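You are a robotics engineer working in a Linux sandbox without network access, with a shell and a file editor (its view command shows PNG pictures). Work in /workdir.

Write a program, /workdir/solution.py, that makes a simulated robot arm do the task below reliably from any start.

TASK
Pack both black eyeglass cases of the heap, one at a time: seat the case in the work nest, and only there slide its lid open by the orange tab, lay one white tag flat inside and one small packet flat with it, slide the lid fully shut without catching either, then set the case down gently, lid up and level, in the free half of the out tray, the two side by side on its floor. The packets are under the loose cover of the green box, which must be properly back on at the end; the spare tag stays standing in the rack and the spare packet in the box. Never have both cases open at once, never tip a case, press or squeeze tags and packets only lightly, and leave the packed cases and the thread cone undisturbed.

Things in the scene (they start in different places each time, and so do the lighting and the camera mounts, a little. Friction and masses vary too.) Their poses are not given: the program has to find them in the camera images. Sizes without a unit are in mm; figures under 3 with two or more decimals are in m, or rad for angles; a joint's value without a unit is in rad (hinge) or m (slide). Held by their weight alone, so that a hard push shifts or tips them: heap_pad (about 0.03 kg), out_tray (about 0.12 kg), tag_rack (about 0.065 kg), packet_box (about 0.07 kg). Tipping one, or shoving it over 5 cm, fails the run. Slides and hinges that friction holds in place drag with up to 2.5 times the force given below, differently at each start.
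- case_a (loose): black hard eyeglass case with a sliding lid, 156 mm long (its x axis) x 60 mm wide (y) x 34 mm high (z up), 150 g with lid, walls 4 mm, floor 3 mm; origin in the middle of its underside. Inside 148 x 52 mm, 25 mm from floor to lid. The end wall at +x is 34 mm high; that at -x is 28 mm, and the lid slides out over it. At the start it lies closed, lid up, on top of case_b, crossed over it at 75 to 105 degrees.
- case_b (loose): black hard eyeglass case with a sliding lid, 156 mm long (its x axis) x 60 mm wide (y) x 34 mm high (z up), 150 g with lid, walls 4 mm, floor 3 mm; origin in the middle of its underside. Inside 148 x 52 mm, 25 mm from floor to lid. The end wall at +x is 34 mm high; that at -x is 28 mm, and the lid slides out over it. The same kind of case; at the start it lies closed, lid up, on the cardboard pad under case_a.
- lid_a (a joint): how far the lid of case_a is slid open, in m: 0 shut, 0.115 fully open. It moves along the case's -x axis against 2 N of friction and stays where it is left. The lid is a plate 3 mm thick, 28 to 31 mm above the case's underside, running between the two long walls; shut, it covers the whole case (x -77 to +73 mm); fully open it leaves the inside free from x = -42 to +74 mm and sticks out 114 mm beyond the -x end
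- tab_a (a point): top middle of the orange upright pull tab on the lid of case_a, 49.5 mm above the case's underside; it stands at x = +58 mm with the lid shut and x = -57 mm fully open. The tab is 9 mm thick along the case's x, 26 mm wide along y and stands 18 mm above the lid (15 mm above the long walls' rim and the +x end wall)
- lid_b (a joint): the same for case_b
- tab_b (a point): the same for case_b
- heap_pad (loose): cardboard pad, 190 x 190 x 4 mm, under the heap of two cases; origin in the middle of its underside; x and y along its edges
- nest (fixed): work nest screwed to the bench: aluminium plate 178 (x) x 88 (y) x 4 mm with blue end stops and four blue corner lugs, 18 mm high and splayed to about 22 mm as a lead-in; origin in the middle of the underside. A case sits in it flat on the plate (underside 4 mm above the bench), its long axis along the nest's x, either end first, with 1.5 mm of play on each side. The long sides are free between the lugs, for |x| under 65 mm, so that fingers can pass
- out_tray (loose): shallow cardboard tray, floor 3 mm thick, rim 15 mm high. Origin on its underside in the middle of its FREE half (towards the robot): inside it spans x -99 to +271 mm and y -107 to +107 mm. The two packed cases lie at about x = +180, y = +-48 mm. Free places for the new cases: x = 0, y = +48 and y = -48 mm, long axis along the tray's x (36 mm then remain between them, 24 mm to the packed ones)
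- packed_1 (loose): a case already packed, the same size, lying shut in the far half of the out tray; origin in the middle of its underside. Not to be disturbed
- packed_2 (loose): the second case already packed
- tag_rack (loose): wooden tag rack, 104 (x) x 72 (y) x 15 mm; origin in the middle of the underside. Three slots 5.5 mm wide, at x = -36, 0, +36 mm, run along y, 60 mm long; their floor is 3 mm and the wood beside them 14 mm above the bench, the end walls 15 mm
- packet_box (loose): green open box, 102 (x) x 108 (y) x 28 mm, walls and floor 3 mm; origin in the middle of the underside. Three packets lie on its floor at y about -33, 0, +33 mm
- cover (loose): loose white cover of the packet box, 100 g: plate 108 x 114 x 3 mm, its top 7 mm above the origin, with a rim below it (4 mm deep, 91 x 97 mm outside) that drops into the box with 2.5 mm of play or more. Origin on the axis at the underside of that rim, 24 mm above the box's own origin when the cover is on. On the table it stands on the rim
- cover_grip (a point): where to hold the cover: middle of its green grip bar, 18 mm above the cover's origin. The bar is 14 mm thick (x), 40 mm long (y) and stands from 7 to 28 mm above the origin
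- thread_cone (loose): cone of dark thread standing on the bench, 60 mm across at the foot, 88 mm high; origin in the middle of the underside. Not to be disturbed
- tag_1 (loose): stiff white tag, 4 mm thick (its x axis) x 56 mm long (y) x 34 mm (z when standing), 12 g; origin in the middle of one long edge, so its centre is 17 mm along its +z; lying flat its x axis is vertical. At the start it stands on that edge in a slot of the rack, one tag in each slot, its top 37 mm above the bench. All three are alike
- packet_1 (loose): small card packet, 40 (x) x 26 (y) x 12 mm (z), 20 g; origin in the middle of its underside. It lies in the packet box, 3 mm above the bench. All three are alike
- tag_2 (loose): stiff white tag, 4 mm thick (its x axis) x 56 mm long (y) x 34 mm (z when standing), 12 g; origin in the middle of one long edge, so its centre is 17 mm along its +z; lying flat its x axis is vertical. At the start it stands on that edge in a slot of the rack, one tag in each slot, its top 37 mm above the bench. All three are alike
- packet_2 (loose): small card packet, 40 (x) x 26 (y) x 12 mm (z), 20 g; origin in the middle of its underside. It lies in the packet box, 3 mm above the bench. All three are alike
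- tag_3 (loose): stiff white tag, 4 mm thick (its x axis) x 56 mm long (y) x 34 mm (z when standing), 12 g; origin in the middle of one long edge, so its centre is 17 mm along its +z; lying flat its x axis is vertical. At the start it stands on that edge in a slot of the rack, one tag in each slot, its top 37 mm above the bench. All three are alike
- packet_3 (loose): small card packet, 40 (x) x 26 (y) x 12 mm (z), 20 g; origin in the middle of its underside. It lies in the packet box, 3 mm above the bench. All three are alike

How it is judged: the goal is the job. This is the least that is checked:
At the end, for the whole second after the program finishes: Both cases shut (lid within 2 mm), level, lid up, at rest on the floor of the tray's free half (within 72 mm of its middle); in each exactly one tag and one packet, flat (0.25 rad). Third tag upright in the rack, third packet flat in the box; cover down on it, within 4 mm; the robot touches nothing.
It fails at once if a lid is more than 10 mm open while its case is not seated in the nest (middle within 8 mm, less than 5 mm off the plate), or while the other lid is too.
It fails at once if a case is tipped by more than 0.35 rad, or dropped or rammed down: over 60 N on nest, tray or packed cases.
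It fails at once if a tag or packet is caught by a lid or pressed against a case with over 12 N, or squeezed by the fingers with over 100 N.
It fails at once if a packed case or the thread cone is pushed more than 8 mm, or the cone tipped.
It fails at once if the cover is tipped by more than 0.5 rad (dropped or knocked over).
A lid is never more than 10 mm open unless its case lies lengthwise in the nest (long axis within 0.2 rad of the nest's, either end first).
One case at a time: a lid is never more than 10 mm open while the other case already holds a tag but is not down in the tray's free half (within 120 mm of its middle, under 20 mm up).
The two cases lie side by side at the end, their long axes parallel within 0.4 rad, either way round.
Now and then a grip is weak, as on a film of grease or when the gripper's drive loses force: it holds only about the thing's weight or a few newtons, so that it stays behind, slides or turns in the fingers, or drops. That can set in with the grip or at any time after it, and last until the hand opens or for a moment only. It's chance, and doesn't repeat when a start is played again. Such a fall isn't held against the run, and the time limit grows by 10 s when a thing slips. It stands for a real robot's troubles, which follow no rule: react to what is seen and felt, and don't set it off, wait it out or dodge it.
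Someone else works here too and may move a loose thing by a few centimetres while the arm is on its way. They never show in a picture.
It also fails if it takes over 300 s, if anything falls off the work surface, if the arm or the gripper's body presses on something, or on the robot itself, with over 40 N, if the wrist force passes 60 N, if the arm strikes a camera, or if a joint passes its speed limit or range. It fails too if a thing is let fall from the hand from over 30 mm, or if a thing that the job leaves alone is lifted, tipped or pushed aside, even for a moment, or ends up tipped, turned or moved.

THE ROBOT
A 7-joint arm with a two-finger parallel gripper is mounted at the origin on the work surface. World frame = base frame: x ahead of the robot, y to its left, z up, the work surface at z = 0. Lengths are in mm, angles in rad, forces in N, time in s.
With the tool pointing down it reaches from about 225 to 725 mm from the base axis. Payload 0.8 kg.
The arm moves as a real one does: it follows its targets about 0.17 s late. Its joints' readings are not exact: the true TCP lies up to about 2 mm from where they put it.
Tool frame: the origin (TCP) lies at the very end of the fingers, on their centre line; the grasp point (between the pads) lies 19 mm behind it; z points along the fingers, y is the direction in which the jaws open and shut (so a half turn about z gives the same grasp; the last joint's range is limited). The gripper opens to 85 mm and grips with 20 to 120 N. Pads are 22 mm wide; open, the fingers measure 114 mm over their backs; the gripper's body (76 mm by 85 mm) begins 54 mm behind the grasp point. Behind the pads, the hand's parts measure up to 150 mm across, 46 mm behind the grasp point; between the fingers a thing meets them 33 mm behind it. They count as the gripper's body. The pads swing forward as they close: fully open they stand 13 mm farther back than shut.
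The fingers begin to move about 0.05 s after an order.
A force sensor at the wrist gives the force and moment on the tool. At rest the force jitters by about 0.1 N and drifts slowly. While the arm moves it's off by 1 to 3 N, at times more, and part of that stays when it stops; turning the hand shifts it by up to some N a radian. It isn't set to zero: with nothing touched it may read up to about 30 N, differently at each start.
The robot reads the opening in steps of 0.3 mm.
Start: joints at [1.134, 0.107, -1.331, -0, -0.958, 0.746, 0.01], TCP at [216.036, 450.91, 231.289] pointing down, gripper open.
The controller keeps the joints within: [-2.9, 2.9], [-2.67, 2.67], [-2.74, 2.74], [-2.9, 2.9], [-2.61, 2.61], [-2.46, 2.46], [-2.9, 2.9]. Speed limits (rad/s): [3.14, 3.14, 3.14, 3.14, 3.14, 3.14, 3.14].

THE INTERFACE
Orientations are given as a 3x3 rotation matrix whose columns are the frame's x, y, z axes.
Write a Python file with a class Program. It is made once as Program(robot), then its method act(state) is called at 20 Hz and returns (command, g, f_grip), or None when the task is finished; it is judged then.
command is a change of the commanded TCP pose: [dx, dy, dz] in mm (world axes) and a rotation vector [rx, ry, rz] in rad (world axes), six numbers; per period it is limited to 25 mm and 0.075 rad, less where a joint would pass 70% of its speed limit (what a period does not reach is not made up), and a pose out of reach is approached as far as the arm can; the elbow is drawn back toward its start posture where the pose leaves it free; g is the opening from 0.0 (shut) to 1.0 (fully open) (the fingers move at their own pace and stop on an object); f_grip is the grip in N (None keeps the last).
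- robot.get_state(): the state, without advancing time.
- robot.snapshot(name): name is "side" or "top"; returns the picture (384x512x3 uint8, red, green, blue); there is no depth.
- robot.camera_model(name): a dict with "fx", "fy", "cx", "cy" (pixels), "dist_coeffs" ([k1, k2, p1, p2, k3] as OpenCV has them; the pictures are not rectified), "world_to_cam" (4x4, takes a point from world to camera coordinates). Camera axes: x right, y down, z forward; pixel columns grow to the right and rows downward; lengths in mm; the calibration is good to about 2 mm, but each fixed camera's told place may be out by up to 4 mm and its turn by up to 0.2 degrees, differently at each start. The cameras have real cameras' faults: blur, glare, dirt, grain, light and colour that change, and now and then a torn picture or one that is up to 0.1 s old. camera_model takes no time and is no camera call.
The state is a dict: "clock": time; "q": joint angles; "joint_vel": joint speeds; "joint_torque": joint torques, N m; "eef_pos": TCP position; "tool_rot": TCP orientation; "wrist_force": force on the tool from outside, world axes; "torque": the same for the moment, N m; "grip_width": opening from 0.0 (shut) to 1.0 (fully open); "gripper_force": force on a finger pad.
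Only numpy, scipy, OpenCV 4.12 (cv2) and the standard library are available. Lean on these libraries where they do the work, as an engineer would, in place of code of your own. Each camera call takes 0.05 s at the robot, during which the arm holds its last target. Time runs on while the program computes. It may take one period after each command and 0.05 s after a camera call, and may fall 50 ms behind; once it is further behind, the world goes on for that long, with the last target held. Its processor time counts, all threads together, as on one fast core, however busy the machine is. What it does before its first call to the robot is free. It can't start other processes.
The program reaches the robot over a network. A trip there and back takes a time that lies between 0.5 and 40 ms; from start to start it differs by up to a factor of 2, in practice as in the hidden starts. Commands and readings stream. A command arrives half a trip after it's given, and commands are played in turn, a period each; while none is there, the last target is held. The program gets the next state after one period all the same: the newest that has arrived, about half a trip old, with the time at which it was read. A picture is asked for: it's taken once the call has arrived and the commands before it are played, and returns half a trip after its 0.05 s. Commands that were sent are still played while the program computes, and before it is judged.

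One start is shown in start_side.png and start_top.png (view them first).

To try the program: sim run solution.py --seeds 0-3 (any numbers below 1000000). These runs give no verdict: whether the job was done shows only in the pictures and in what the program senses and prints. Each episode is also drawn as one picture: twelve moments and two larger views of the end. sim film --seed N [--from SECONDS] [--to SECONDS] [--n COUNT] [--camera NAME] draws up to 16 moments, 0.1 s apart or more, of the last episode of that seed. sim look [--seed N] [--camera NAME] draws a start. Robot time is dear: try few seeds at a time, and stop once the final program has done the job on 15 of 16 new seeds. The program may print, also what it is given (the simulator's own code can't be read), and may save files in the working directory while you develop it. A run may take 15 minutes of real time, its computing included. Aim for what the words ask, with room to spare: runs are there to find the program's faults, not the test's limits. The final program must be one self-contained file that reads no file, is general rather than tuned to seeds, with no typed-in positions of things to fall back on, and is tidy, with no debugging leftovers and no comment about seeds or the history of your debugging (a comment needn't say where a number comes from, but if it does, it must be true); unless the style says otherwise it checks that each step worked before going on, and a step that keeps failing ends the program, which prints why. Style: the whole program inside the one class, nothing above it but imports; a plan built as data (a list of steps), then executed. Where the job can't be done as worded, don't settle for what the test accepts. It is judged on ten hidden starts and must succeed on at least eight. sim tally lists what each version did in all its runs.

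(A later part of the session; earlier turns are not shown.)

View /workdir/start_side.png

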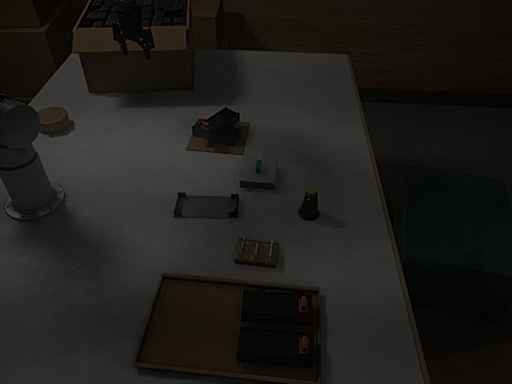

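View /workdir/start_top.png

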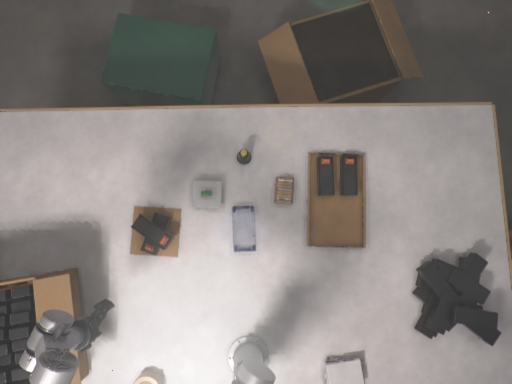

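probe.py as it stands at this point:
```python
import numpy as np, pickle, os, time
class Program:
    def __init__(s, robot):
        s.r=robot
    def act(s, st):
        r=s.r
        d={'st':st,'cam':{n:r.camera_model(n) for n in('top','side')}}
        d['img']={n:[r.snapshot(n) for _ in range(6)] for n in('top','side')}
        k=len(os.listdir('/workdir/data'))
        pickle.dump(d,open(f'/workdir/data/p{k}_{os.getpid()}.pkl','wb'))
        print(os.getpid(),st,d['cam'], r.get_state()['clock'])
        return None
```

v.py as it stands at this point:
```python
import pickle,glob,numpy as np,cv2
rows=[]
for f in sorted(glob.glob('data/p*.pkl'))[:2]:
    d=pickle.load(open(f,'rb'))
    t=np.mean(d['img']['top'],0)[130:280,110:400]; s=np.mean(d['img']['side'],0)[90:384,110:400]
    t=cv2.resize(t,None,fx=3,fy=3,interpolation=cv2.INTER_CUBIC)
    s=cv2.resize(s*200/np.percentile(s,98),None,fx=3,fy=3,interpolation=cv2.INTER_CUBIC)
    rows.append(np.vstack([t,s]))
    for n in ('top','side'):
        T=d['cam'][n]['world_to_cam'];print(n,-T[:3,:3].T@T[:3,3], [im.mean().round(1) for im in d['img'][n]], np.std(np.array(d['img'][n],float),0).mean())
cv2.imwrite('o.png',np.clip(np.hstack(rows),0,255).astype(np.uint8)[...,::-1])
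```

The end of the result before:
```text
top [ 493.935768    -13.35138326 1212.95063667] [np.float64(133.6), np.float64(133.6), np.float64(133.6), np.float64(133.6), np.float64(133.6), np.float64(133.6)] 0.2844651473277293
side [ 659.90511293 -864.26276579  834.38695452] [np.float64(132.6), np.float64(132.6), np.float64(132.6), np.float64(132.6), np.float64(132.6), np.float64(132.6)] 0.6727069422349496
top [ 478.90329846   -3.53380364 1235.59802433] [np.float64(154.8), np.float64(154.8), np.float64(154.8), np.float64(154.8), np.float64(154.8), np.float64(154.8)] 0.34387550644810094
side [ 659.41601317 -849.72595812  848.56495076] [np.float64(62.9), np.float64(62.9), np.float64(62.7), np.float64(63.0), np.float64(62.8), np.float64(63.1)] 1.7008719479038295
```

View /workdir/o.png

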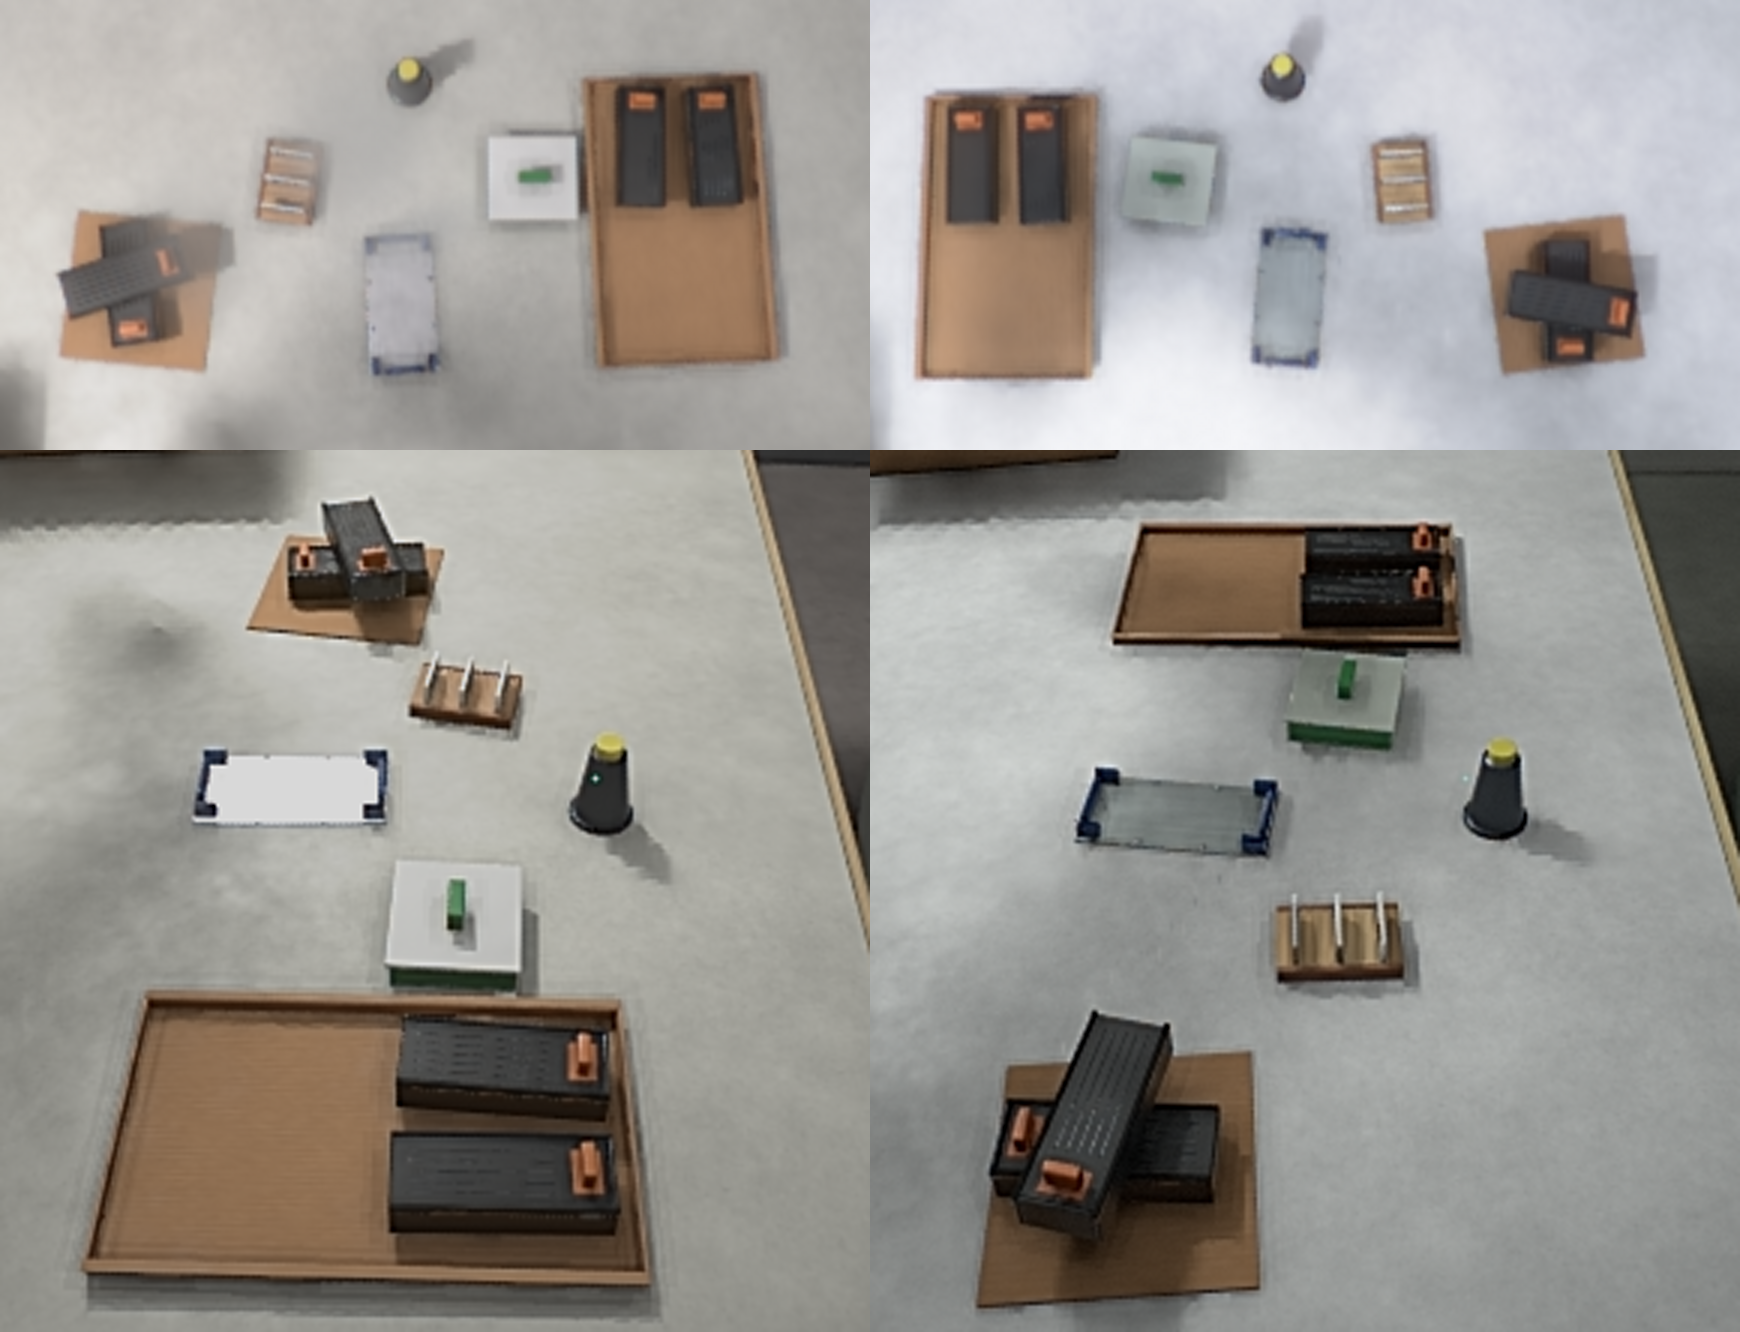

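```bash
cd /workdir; sed -i 's/range(6)/range(3)/; s/print(os.getpid().*/print(k,os.getpid())/' probe.py; for s in $(seq 2 17); do sim run probe.py --seeds $s | tail -2 | head -1; done; cat > v.py <<'E'
import pickle,glob,numpy as np,cv2
fs=sorted(glob.glob('data/p*.pkl'),key=lambda f:int(f[6:].split('_')[0]))
def rect(img,c,z=0):
    xs=np.arange(760,180,-2.);ys=np.arange(520,-520,-2.)
    P=np.stack(list(np.meshgrid(xs,ys,indexing='ij'))+[np.full((len(xs),len(ys)),z)],-1).reshape(-1,3)
    T=c['world_to_cam'];K=np.array([[c['fx'],0,c['cx']],[0,c['fy'],c['cy']],[0,0,1]])
    uv=cv2.projectPoints(P,cv2.Rodrigues(T[:3,:3])[0],T[:3,3],K,c['dist_coeffs'])[0].reshape(len(xs),len(ys),2).astype(np.float32)
    return cv2.remap(img.astype(np.float32),uv,None,cv2.INTER_CUBIC)
t=[rect(np.mean(d['img']['top'],0),d['cam']['top']) for d in [pickle.load(open(f,'rb')) for f in fs]]
cv2.imwrite('o.png',np.clip(np.vstack([np.hstack(t[i:i+3]) for i in range(0,18,3)]),0,255).astype(np.uint8)[...,::-1])
t=[np.mean(d['img']['side'],0)[90:,100:400] for d in [pickle.load(open(f,'rb')) for f in fs]]
cv2.imwrite('o2.png',np.clip(np.vstack([np.hstack(t[i:i+6]) for i in range(0,18,6)]),0,255).astype(np.uint8)[...,::-1])
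E
python3 v.py
```

View /workdir/o.png

View /workdir/o2.png

```text
    2 2351
    3 2718
    4 3034
    5 3350
    6 3666
    7 3982
    8 4298
    9 4615
    10 4981
    11 5297
    12 5666
    13 5982
    14 6348
    15 6664
    16 6980
    17 7296
```

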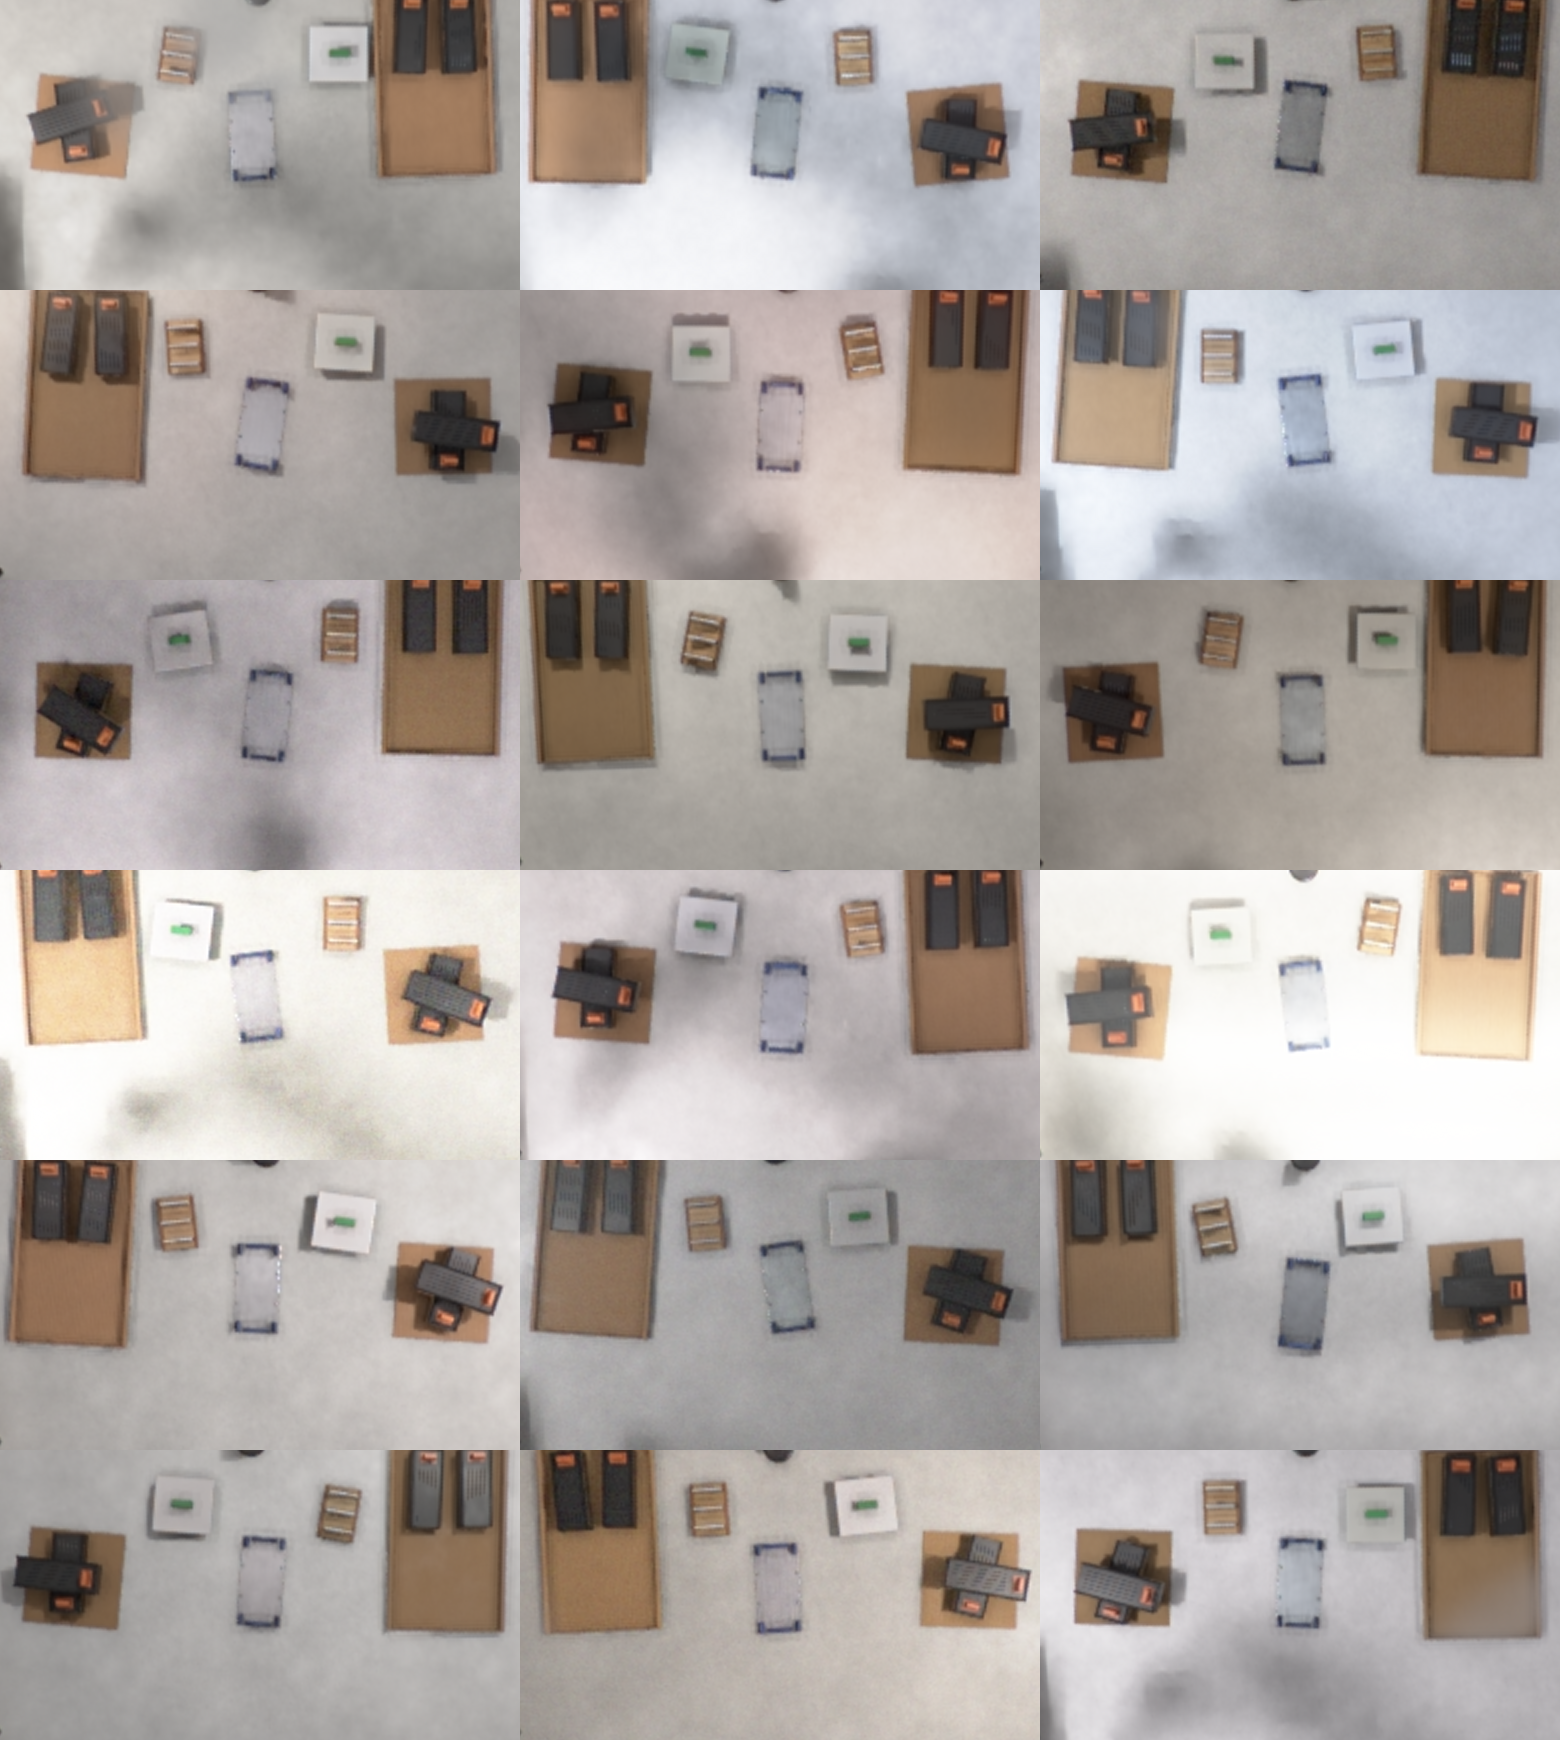

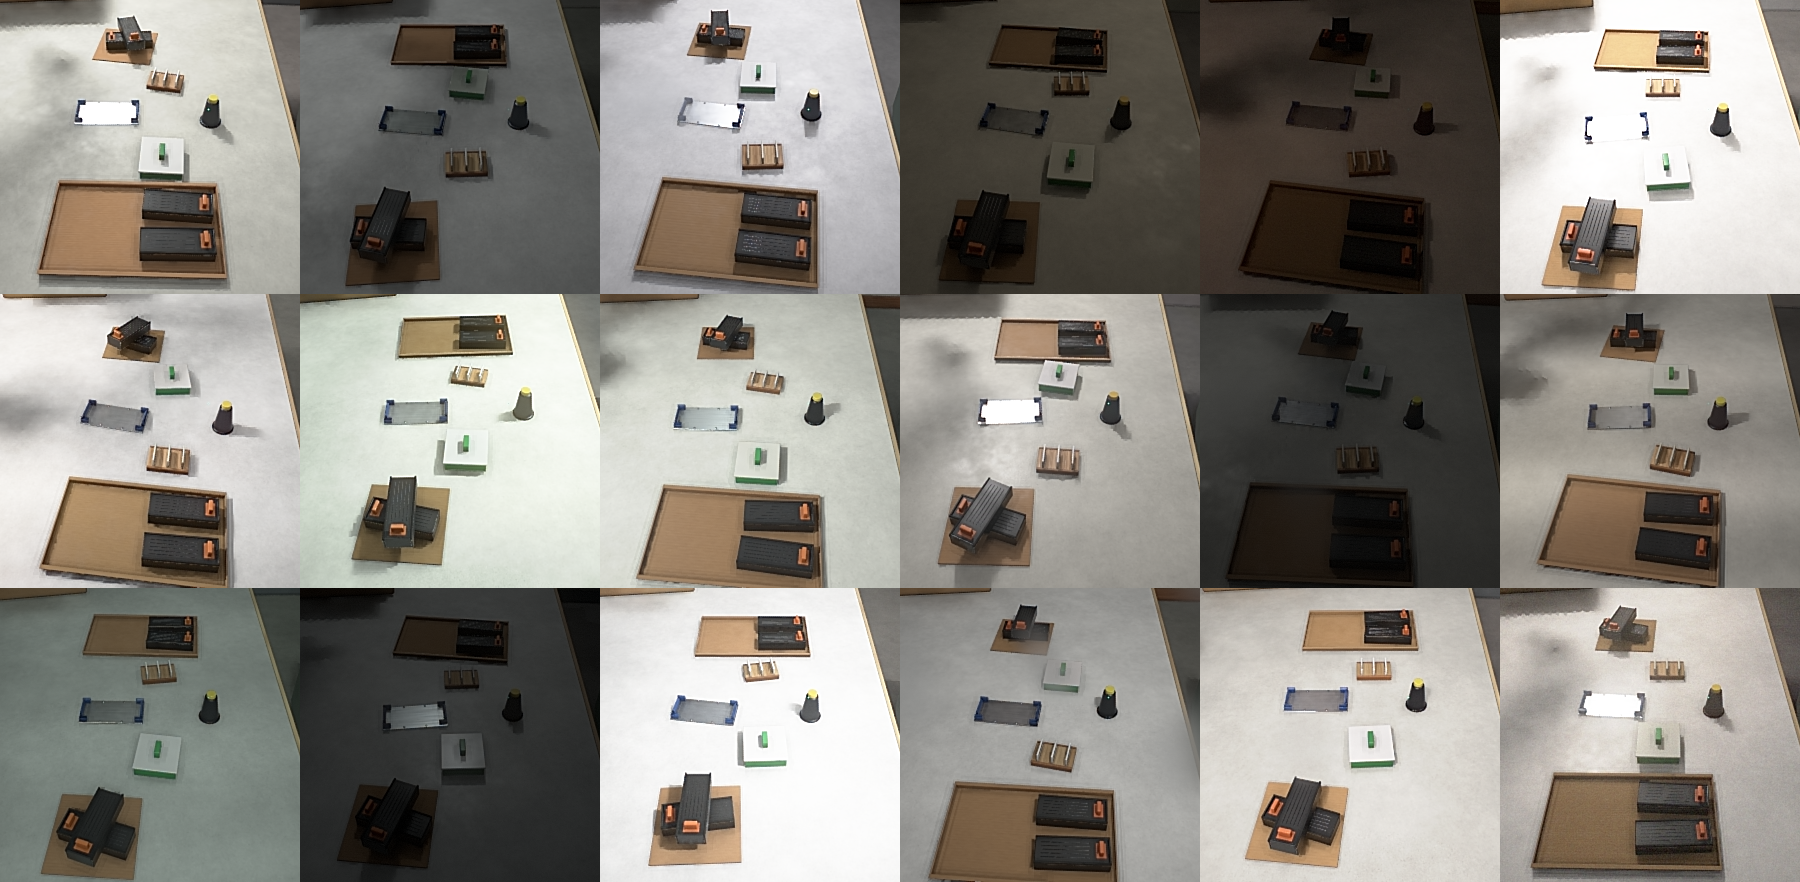

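```bash
cd /workdir; cat > vis.py <<'E'
import numpy as np, cv2
class Vis:
    CELL=3.0
    AREA=(180.,810.,-540.,540.)
    def setup(self,cams):
        self.cams=cams; self.shift={n:np.zeros(3) for n in cams}; self.maps={}
    @staticmethod
    def rz(a):
        c,s=np.cos(a),np.sin(a); return np.array([[c,-s,0],[s,c,0],[0,0,1.]])
    def project(self,cam,P):
        m=self.cams[cam];T=m['world_to_cam'];k1,k2,p1,p2,k3=m['dist_coeffs']
        c=(P+self.shift[cam])@T[:3,:3].T+T[:3,3]
        x,y=c[...,0]/c[...,2],c[...,1]/c[...,2];r=x*x+y*y;g=1+r*(k1+r*(k2+r*k3))
        return np.stack([m['fx']*(x*g+2*p1*x*y+p2*(r+2*x*x))+m['cx'],m['fy']*(y*g+p1*(r+2*y*y)+2*p2*x*y)+m['cy']],-1)
    def rectify(self,cam,img,z):
        x0,x1,y0,y1=self.AREA
        P=np.stack(np.meshgrid(np.arange(x0,x1,self.CELL),np.arange(y0,y1,self.CELL),[z],indexing='ij'),-1)[:,:,0]
        return cv2.remap(img,self.project(cam,P).astype(np.float32),None,cv2.INTER_LINEAR,borderMode=cv2.BORDER_REPLICATE)
    def balance(self,cam,frames):
        img=np.median(np.array(frames),0).astype(np.float32)
        px=self.rectify(cam,img,0.)[::3,::3].reshape(-1,3);l=px.sum(1);lo,hi=np.percentile(l,[50,80])
        return img/np.maximum(px[(l>=lo)&(l<=hi)].mean(0),1)
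    @staticmethod
    def colours(img):
        r,g,b=cv2.split(cv2.GaussianBlur(img,(0,0),.6));v=(r+g+b)/3;s=v+.15
        f=dict(brown=(r-b)/s/.3,orange=((r-g)/s-.3)/.25,green=((g-np.maximum(r,b))/s-.03)/.2,blue=((b-np.maximum(r,g))/s-.02)/.15,dark=(.7-np.maximum(r,g))/.25)
        return {k:np.clip(a,0,1) for k,a in f.items()}
    def search(self,views,pattern,yaws,near=None,radius=0):
        planes={}
        for col,z,*_ in pattern:
            if (col,z) not in planes:
                planes[col,z]=np.mean([self.rectify(c,self.colours(v)[col],z) for c,v in views.items()],0)
        n=int(max(np.hypot(abs(p[2])+p[4],abs(p[3])+p[5]) for p in pattern)/self.CELL)+1
        gx,gy=np.meshgrid(*[np.arange(-n,n+1)*self.CELL]*2,indexing='ij')
        x0,x1,y0,y1=self.AREA
        X,Y=np.meshgrid(np.arange(x0,x1,self.CELL),np.arange(y0,y1,self.CELL),indexing='ij')
        best=(-9,None)
        for a in yaws:
            u,v=gx*np.cos(a)+gy*np.sin(a),gy*np.cos(a)-gx*np.sin(a)
            ker={k:0 for k in planes}
            for col,z,x,y,hx,hy,w in pattern:
                m=np.clip((hx-abs(u-x))/self.CELL+.5,0,1)*np.clip((hy-abs(v-y))/self.CELL+.5,0,1)
                ker[col,z]=ker[col,z]+w*m/m.sum()
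            sc=sum(cv2.filter2D(planes[k],-1,ker[k].astype(np.float32),borderType=cv2.BORDER_CONSTANT) for k in planes)
            if near is not None: sc[np.hypot(X-near[0],Y-near[1])>radius]=-9
            i=np.unravel_index(sc.argmax(),sc.shape)
            if sc[i]>best[0]: best=(sc[i],np.array([X[i],Y[i],a]))
        return best
    def facets(self,scene):
        levels=sorted({round(p[2]+z,1) for sh,p in scene for b in sh for z in b[4:6]})
        out=[];labels={}
        for k,(sh,p) in enumerate(scene):
            for x0,x1,y0,y1,z0,z1,mat in sh:
                c=[(x0,y0),(x1,y0),(x1,y1),(x0,y1)]
                out.append((p[2]+z1+.01,k,labels.setdefault((k,mat,4),len(labels)+1),[(*q,z1) for q in c]))
                cuts=[z0]+[z-p[2] for z in levels if z0+1<z-p[2]<z1-1]+[z1]
                for i in range(4 if z1>z0 else 0):
                    a,b=c[i],c[(i+1)%4]
                    for lo,hi in zip(cuts,cuts[1:]):
                        out.append((p[2]+hi-.1,k,labels.setdefault((k,mat,i),len(labels)+1),[(*a,lo),(*b,lo),(*b,hi),(*a,hi)]))
        out.sort(key=lambda f:f[0])
        return np.array([f[1] for f in out]),np.array([f[2] for f in out]),np.array([f[3] for f in out],float)
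    def outline(self,cam,facets,poses):
        own,_,Q=facets;poses=np.array(poses)[own]
        c,s=np.cos(poses[:,3:]),np.sin(poses[:,3:])
        return self.project(cam,np.stack([c*Q[...,0]-s*Q[...,1],s*Q[...,0]+c*Q[...,1],Q[...,2]],-1)+poses[:,None,:3])
    def fit(self,cam,img,scene,free=(0,1,3),iters=8,dbg=None):
        S=4;F=self.facets(scene);poses=np.array([p for _,p in scene],float)
        uv=self.outline(cam,F,poses)[F[0]==0].reshape(-1,2)
        lo=np.maximum(uv.min(0).astype(int)-7,0);hi=np.minimum(uv.max(0).astype(int)+8,img.shape[1::-1]);w,h=hi-lo
        obs=img[lo[1]:hi[1],lo[0]:hi[0]]
        sig={'top':.75,'side':.45}[cam]
        def paint(poses,only=None):
            uv=((self.outline(cam,F,poses)-lo+.5)*S-.5)
            a,b=uv[:,2]-uv[:,0],uv[:,3]-uv[:,1]
            front=a[:,0]*b[:,1]-a[:,1]*b[:,0]<0
            if only is not None: front&=F[0]==only
            lab=np.zeros((h*S,w*S),np.uint8)
            for q,l in zip(np.rint(uv[front]*16).astype(np.int32),F[1][front].tolist()):
                cv2.fillConvexPoly(lab,q,l,8,4)
            return lab
        def soft(a): return cv2.GaussianBlur(cv2.resize(a,(w,h),interpolation=cv2.INTER_AREA),(0,0),sig)
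        size=np.abs(F[2][F[0]==0][...,:2]).max();step=np.array([1.2,1.2,1.2,1.6/size])
        gx,gy=np.meshgrid(np.linspace(-1,1,w),np.linspace(-1,1,h));wt=np.ones((h,w))
        K=F[1].max()+1;cell=(np.arange(h*S)[:,None]//S*w+np.arange(w*S)//S)*K
        for it in range(iters):
            use=cv2.dilate(paint(poses,0)[S//2::S,S//2::S],np.ones((7,7),np.uint8))>0
            M=np.bincount((cell+paint(poses)).ravel(),minlength=h*w*K).reshape(h,w,K).astype(np.float32)/S/S
            M=cv2.GaussianBlur(M,(0,0),sig)[use]
            A=np.column_stack([M,M[:,0]*gx[use],M[:,0]*gy[use]]);y=obs[use];W=wt[use]
            Aw=A*W[:,None];G=Aw.T@A+np.eye(K+2)*.02
            mean=y.mean(0);col=np.linalg.solve(G,Aw.T@(y-mean));res=y-mean-A@col
            e=np.linalg.norm(res,axis=1);scale=max(2.5*np.median(e),.05)
            W=1/(1+(e/scale)**2);wt[use]=W
            lut=np.zeros((256,1,3),np.float32);lut[:K,0]=col[:K]
            if it%3==0:
                Jf=[]
                for j in free:
                    d=np.zeros_like(poses);d[0,j]=step[j]
                    a,b=[soft(cv2.LUT(cv2.merge([paint(poses+s*d)]*3),lut)) for s in(1,-1)]
                    Jf.append((a-b)/2)
            J=np.array([j[use] for j in Jf]); J=J-A@np.linalg.solve(G,Aw.T@J)
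            H=np.einsum('ipc,p,jpc->ij',J,W,J);g=np.einsum('ipc,p,pc->i',J,W,res)
            d=np.clip(np.linalg.solve(H+1e-4*np.eye(len(free)),g)*1.2,-2.5,2.5)
            poses[0,list(free)]+=d*step[list(free)]
            if abs(d).max()<.06: break
        if dbg is not None:
            m=np.zeros_like(obs);m[use]=A@col+mean;dbg.append((obs,m))
        return poses[0],1-(res**2).sum()/((y-mean)**2).sum(),it
    @staticmethod
    def case(opening=0):
        o=opening
        return [(-78,78,-30,30,0,31,'k'),(-78,78,-30,-26,31,34,'r'),(-78,78,26,30,31,34,'r'),(74,78,-26,26,31,34,'r'),
          (46,70,-19,19,31,32,'p'),(53.5,62.5,-13,13,32,49.5,'o')]
    PAD=[(-95,95,-95,95,0,4,'c')]
    NEST=[(-89,89,-44,44,0,4,'al')]+[b for s in(-1,1) for b in[(*sorted((s*80,s*86)),-32,32,4,20,'b'),(*sorted((s*65,s*86)),32,38,4,20,'b'),(*sorted((s*65,s*86)),-38,-32,4,20,'b')]]
    TRAY=[(-102,274,-110,110,0,3,'f'),(-102,274,-110,-107,3,15,'r'),(-102,274,107,110,3,15,'r2'),(-102,-99,-107,107,3,15,'r3'),(271,274,-107,107,3,15,'r4')]
    RACK=[(-52,52,-36,36,0,14.5,'w')]+[(x-2,x+2,-28,28,14.5,37,'t') for x in(-36,0,36)]
    COVER=[(-54,54,-57,57,4,7,'w'),(-7,7,-20,20,7,28,'g')]
    BOX=[(-51,51,-54,54,0,28,'g')]
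    @staticmethod
    def ring(col,z,hx,hy,x=0,t=9,w=1.):
        return [(col,z,x,0,hx,hy,w)]+[(col,z,x+s*(hx+t/2),0,t/2,hy,-w/4) for s in(-1,1)]+[(col,z,x,s*(hy+t/2),hx,t/2,-w/4) for s in(-1,1)]
E
cat > t1.py <<'E'
import pickle,glob,numpy as np,cv2,time
from vis import Vis
np.set_printoptions(precision=2,suppress=True,linewidth=170);cv2.setNumThreads(1)
fs=sorted(glob.glob('data/p*.pkl'),key=lambda f:int(f[6:].split('_')[0]))
R=[];D=[];allp=[]
for f in fs:
    d=pickle.load(open(f,'rb'));v=Vis();v.setup(d['cam']);t0=time.process_time()
    V={c:v.balance(c,d['img'][c]) for c in('top','side')};top={'top':V['top']}
    half=np.arange(-.45,.46,.075);full=np.arange(0,6.28,.1)
    P={};sc={}
    def go(n,z,*a,**k):
        sc[n],p=v.search(*a,**k);P[n]=np.array([p[0],p[1],z,p[2]])
    go('nest',0,V,[('blue',15,s*78,t*30,10,8,.25) for s in(-1,1) for t in(-1,1)]+[('blue',15,0,0,55,40,-1)],half)
    go('cover',24,V,v.ring('green',48,7,20),half)
    go('rack',0,top,v.ring('brown',12,52,36),half)
    go('tray',0,top,[('brown',8,0,0,102,110,1),('brown',8,-107,0,5,110,-.3),('brown',8,86,115,188,5,-.3),('brown',8,86,-115,188,5,-.3),('dark',34,180,48,78,30,.2),('dark',34,180,-48,78,30,.2)],np.arange(-.3,.31,.04))
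    go('pad',0,top,[('brown',4,s*75,t*75,20,20,.25) for s in(-1,1) for t in(-1,1)]+[('dark',50,0,0,30,30,.5)]+v.ring('brown',4,95,95)[1:],np.arange(-.78,.78,.1))
    cp=lambda z:[('orange',z+42,58,0,8,14,1)]+[('dark',z+32,-17,0,60,28,1)]+v.ring('dark',z+32,78,30,w=.6)[1:]
    go('a',38,V,cp(38),full,P['pad'],70)
    go('b',4,V,cp(4),[P['a'][3]+s*np.pi/2+x for s in(-1,1) for x in np.arange(-.3,.31,.1)],P['pad'],60)
    t1=time.process_time()
    o={};dbg=[];q={}
    for c in V:
        Q={k:p.copy() for k,p in P.items()}
        def fit(n,sh,ctx=[]):
            Q[n],q[c,n],it=v.fit(c,V[c],[(sh,Q[n])]+ctx,dbg=dbg,iters=12)
        fit('nest',v.NEST);fit('cover',v.COVER+[(-51,51,-54,54,-24,4,'b')]);fit('rack',v.RACK)
        fit('tray',v.TRAY+[(102,258,y-30,y+30,3,35,'k') for y in(-48,48)])
        fit('a',v.case(),[(v.case(),Q['b']),(v.PAD,Q['pad'])]);fit('b',v.case(),[(v.case(),Q['a']),(v.PAD,Q['pad'])])
        o[c]=Q
    N=['nest','cover','rack','tray','a','b']
    df=np.array([o['top'][n]-o['side'][n] for n in N]);m=np.median(df,0)
    print(f[5:8],'t %.2f %.2f'%(t1-t0,time.process_time()-t1),'sc',np.array(list(sc.values())),'off',m[:2],'q',np.array(list(q.values())))
    print('    dx',df[:,0]-m[0],'dy',df[:,1]-m[1],'dyaw',df[:,3]*57.3)
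    R.append(df-[m[0],m[1],0,0]);D.append(dbg);allp.append((o,V,d['cam']))
R=np.array(R);print(R.mean(0)*[1,1,1,57],R.std(0)*[1,1,1,57])
pickle.dump(allp,open('fits.pk','wb'))
A=np.array([[o['top'][n] for n in N] for o,_,_ in allp]);A[...,1]=abs(A[...,1]);print(A.min(0),A.max(0))
def tile(a):
    a=cv2.resize(a,None,fx=2.6,fy=2.6,interpolation=cv2.INTER_NEAREST)[:170,:150];t=np.zeros((170,150,3));t[:a.shape[0],:a.shape[1]]=a;return t
cv2.imwrite('o.png',np.clip(np.vstack([np.hstack([tile(x[j]) for x in D[i]]) for i in(0,4,7,10) for j in(0,1)])*200,0,255).astype(np.uint8)[...,::-1])
E
OMP_NUM_THREADS=1 python3 t1.py
```

View /workdir/o.png

```text
p0_ t 10.11 1.16 sc [0.41 0.53 0.49 0.98 0.95 0.75 0.68] off [3.67 2.44] q [0.75 0.79 0.51 0.69 0.9  0.78 0.83 0.91 0.42 0.51 0.88 0.69]
    dx [-3.08 -0.07  0.11 -0.57  1.35  0.07] dy [ 1.7  -0.44  2.81 -0.57 -1.56  0.44] dyaw [-0.93 -0.6  11.24  0.89  0.72 -0.3 ]
p1_ t 9.69 1.58 sc [0.6  0.45 0.61 0.99 1.25 0.96 0.89] off [-5.66  3.69] q [0.84 0.58 0.73 0.76 0.84 0.81 0.84 0.59 0.45 0.82 0.45 0.68]
    dx [ 0.71  3.83  1.15 -1.56 -0.71 -0.98] dy [  5.92   4.72 -11.45   0.04  -1.44  -0.04] dyaw [ 0.03  3.91 -6.11  0.78  1.81  0.71]
p2_ t 10.14 1.60 sc [0.5  0.52 0.63 1.01 1.27 1.08 0.96] off [ 0.58 -0.13] q [0.88 0.81 0.76 0.7  0.86 0.69 0.74 0.9  0.83 0.5  0.87 0.74]
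    dx [-1.06  1.33  1.64 -1.18  1.06 -1.84] dy [-1.18 -0.3  -5.44  3.    0.42  0.3 ] dyaw [-0.59  0.54 -0.48  1.09 -0.59 -0.42]
p3_ t 8.28 0.83 sc [0.59 0.61 0.52 0.91 1.21 1.24 1.22] off [-3.07  0.61] q [0.76 0.82 0.48 0.68 0.86 0.81 0.78 0.87 0.42 0.64 0.71 0.69]
    dx [-0.81  2.38 13.3  -2.62  0.47 -0.47] dy [  0.19   0.32 -17.47  -0.19   2.1   -1.53] dyaw [-0.43  0.23 -8.01 -0.24  0.24  0.4 ]
p4_ t 10.27 1.07 sc [0.36 0.58 0.54 0.99 1.29 1.28 1.14] off [ 1.06 -1.04] q [0.73 0.69 0.5  0.87 0.94 0.84 0.84 0.78 0.53 0.68 0.91 0.92]
    dx [ -1.21  -0.86 -10.5    2.36   1.3    0.86] dy [ 3.37 -1.92  6.51 -3.07  0.11 -0.11] dyaw [-0.43 -0.82  9.26  0.35 -1.21  0.54]
p5_ t 10.32 1.18 sc [0.57 0.48 0.53 0.94 1.2  1.02 1.02] off [-0.35 -0.29] q [0.84 0.73 0.57 0.69 0.75 0.81 0.68 0.85 0.35 0.73 0.43 0.43]
    dx [-0.42 -1.52  7.89  0.42  6.19 -0.68] dy [  0.81   3.96 -15.97  -0.81  -5.14   6.03] dyaw [-1.29 -1.17 -0.56 -2.17 -8.17  3.24]
p6_ t 10.51 1.35 sc [0.65 0.55 0.58 1.   1.2  1.09 0.91] off [-2.81 -3.6 ] q [0.75 0.64 0.72 0.86 0.71 0.79 0.9  0.85 0.77 0.64 0.72 0.73]
    dx [-1.09  0.13  2.49  4.49 -0.37 -0.13] dy [ 0.84 -1.26 -0.84 -1.37  3.    1.87] dyaw [ 1.26 -1.38 -0.05  0.15 -0.73  7.1 ]
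p7_ t 9.89 0.82 sc [0.58 0.65 0.56 1.01 1.21 1.04 0.91] off [ 0.78 -0.16] q [0.77 0.68 0.84 0.87 0.84 0.67 0.83 0.87 0.83 0.83 0.69 0.64]
    dx [-0.08  0.21 -0.07  0.48 -3.33  0.07] dy [-0.77 -1.11 -2.57  0.77  2.47  2.57] dyaw [ 0.81  0.25 -0.58 -0.16  1.47  1.55]
p8_ t 7.58 1.19 sc [0.54 0.63 0.57 1.01 1.24 1.02 0.85] off [0.01 2.36] q [0.79 0.69 0.64 0.75 0.76 0.79 0.73 0.75 0.47 0.58 0.88 0.77]
    dx [-0.   -1.25 13.6   0.   -1.68  0.78] dy [ 2.78 -0.56 -6.96 -4.22  0.56  5.22] dyaw [ -0.22   0.25 -13.62  -0.09   0.56   1.17]
p9_ t 9.18 1.39 sc [0.39 0.42 0.5  0.89 1.14 0.77 0.71] off [4.29 3.42] q [0.8  0.55 0.66 0.61 0.65 0.66 0.81 0.71 0.49 0.64 0.2  0.34]
    dx [ 1.47  4.38 -3.94 -1.47 -3.7   3.78] dy [-2.82 -4.51 -3.1  10.36  4.89  2.82] dyaw [-1.02 -0.62 -3.3  -0.97  7.16  6.06]
p10 t 10.45 1.21 sc [0.51 0.5  0.56 0.99 1.25 1.14 0.96] off [ 2.85 -7.99] q [0.78 0.71 0.68 0.78 0.87 0.76 0.75 0.8  0.71 0.44 0.91 0.83]
    dx [-1.21 -2.2   3.06  3.18  1.21 -1.31] dy [ 2.61  1.4  -1.4  11.9  -2.38 -1.68] dyaw [ 0.42  1.03 -0.33  1.27 -1.15  1.54]
p11 t 10.28 1.68 sc [0.52 0.52 0.47 0.76 1.18 1.11 0.89] off [-2.48 -2.88] q [0.66 0.7  0.57 0.8  0.85 0.79 0.67 0.81 0.58 0.7  0.78 0.72]
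    dx [ 0.11 -0.11 -8.68  0.6  -1.34  0.63] dy [ 1.08 -2.7   3.38  1.5  -1.96 -1.08] dyaw [ 0.42  0.32 18.45  0.11 -0.02  3.37]
p12 t 9.52 1.39 sc [0.67 0.57 0.58 1.   1.12 1.02 1.08] off [2.55 2.99] q [0.73 0.82 0.64 0.59 0.79 0.68 0.78 0.94 0.71 0.81 0.71 0.84]
    dx [ 2.5   1.81  0.33 -0.92 -1.4  -0.33] dy [-1.22 -3.56 -1.63  4.86  1.22  1.29] dyaw [ 0.05 -0.38 -0.79  1.16  2.13 -0.13]
p13 t 9.94 1.23 sc [0.45 0.36 0.58 0.95 1.16 1.15 1.06] off [ 4.12 -1.  ] q [0.83 0.76 0.8  0.72 0.89 0.91 0.79 0.89 0.86 0.55 0.78 0.57]
    dx [-0.64  1.26  2.23 -2.8   0.46 -0.46] dy [-0.85  1.74 -1.81 -3.96  4.07  0.85] dyaw [ 0.07  1.02  0.06  2.71 -0.35  0.03]
p14 t 10.16 1.10 sc [0.69 0.56 0.51 1.01 1.2  0.99 0.9 ] off [-2.14  6.52] q [0.82 0.79 0.85 0.78 0.84 0.62 0.9  0.66 0.53 0.86 0.78 0.61]
    dx [-1.16  3.45  0.9   1.17 -0.9  -2.08] dy [ 2.95 -2.18  2.69 -0.72 -5.71  0.72] dyaw [-0.44  0.32 -0.9   0.33 -0.51  3.04]
p15 t 9.89 1.55 sc [0.68 0.42 0.51 0.91 1.25 1.09 1.08] off [-0.53  1.97] q [0.79 0.77 0.9  0.63 0.9  0.89 0.93 0.85 0.7  0.41 0.89 0.7 ]
    dx [-0.66  1.05  2.9   0.66 -1.09 -1.58] dy [ 0.97 -1.4  -1.27 -0.97  3.46  2.96] dyaw [ 0.41  0.59  0.05 -2.12 -0.22 -1.08]
p16 t 9.23 0.85 sc [0.75 0.54 0.54 1.   0.92 0.85 0.87] off [-2.13  2.63] q [0.79 0.78 0.73 0.77 0.66 0.58 0.85 0.9  0.85 0.83 0.54 0.75]
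    dx [ 0.25 -1.08  1.15 -0.25  2.7  -1.15] dy [-0.51 -2.83  0.51  1.71 -1.93  2.54] dyaw [ 0.54 -0.41  0.02  0.24 -5.26  0.87]
p17 t 7.40 1.37 sc [0.28 0.57 0.56 0.94 1.05 0.6  0.6 ] off [0.51 3.45] q [0.81 0.66 0.69 0.63 0.75 0.82 0.73 0.84 0.48 0.44 0.58 0.69]
    dx [-1.64 -4.9  -0.07  0.07  4.65  9.72] dy [ 0.98  2.32 -5.41 -5.86  1.68 -0.98] dyaw [-0.81  0.19 -6.22 -2.49 -3.78 -3.74]
[[-0.44  0.94  0.   -0.12]
 [ 0.44 -0.46  0.    0.18]
 [ 1.53 -3.3   0.   -0.1 ]
 [ 0.11  0.69  0.    0.05]
 [ 0.27  0.21  0.   -0.44]
 [ 0.27  1.23  0.    1.32]] [[1.2  2.02 0.   0.66]
 [2.24 2.44 0.   1.12]
 [5.86 6.23 0.   7.  ]
 [1.83 4.48 0.   1.28]
 [2.43 2.91 0.   3.07]
 [2.63 2.11 0.   2.45]]
[[472.2    0.08   0.    -0.15]
 [628.06 141.57  24.    -0.15]
 [448.66 144.39   0.    -0.2 ]
 [476.82 335.49   0.    -0.1 ]
 [478.54 289.27  38.     0.71]
 [479.47 321.66   4.    -1.09]] [[507.21  18.15   0.     0.14]
 [652.14 167.97  24.     0.12]
 [654.87 422.95   0.     0.24]
 [515.29 389.92   0.     0.05]
 [525.1  396.46  38.     5.03]
 [545.95 379.79   4.     3.37]]
```

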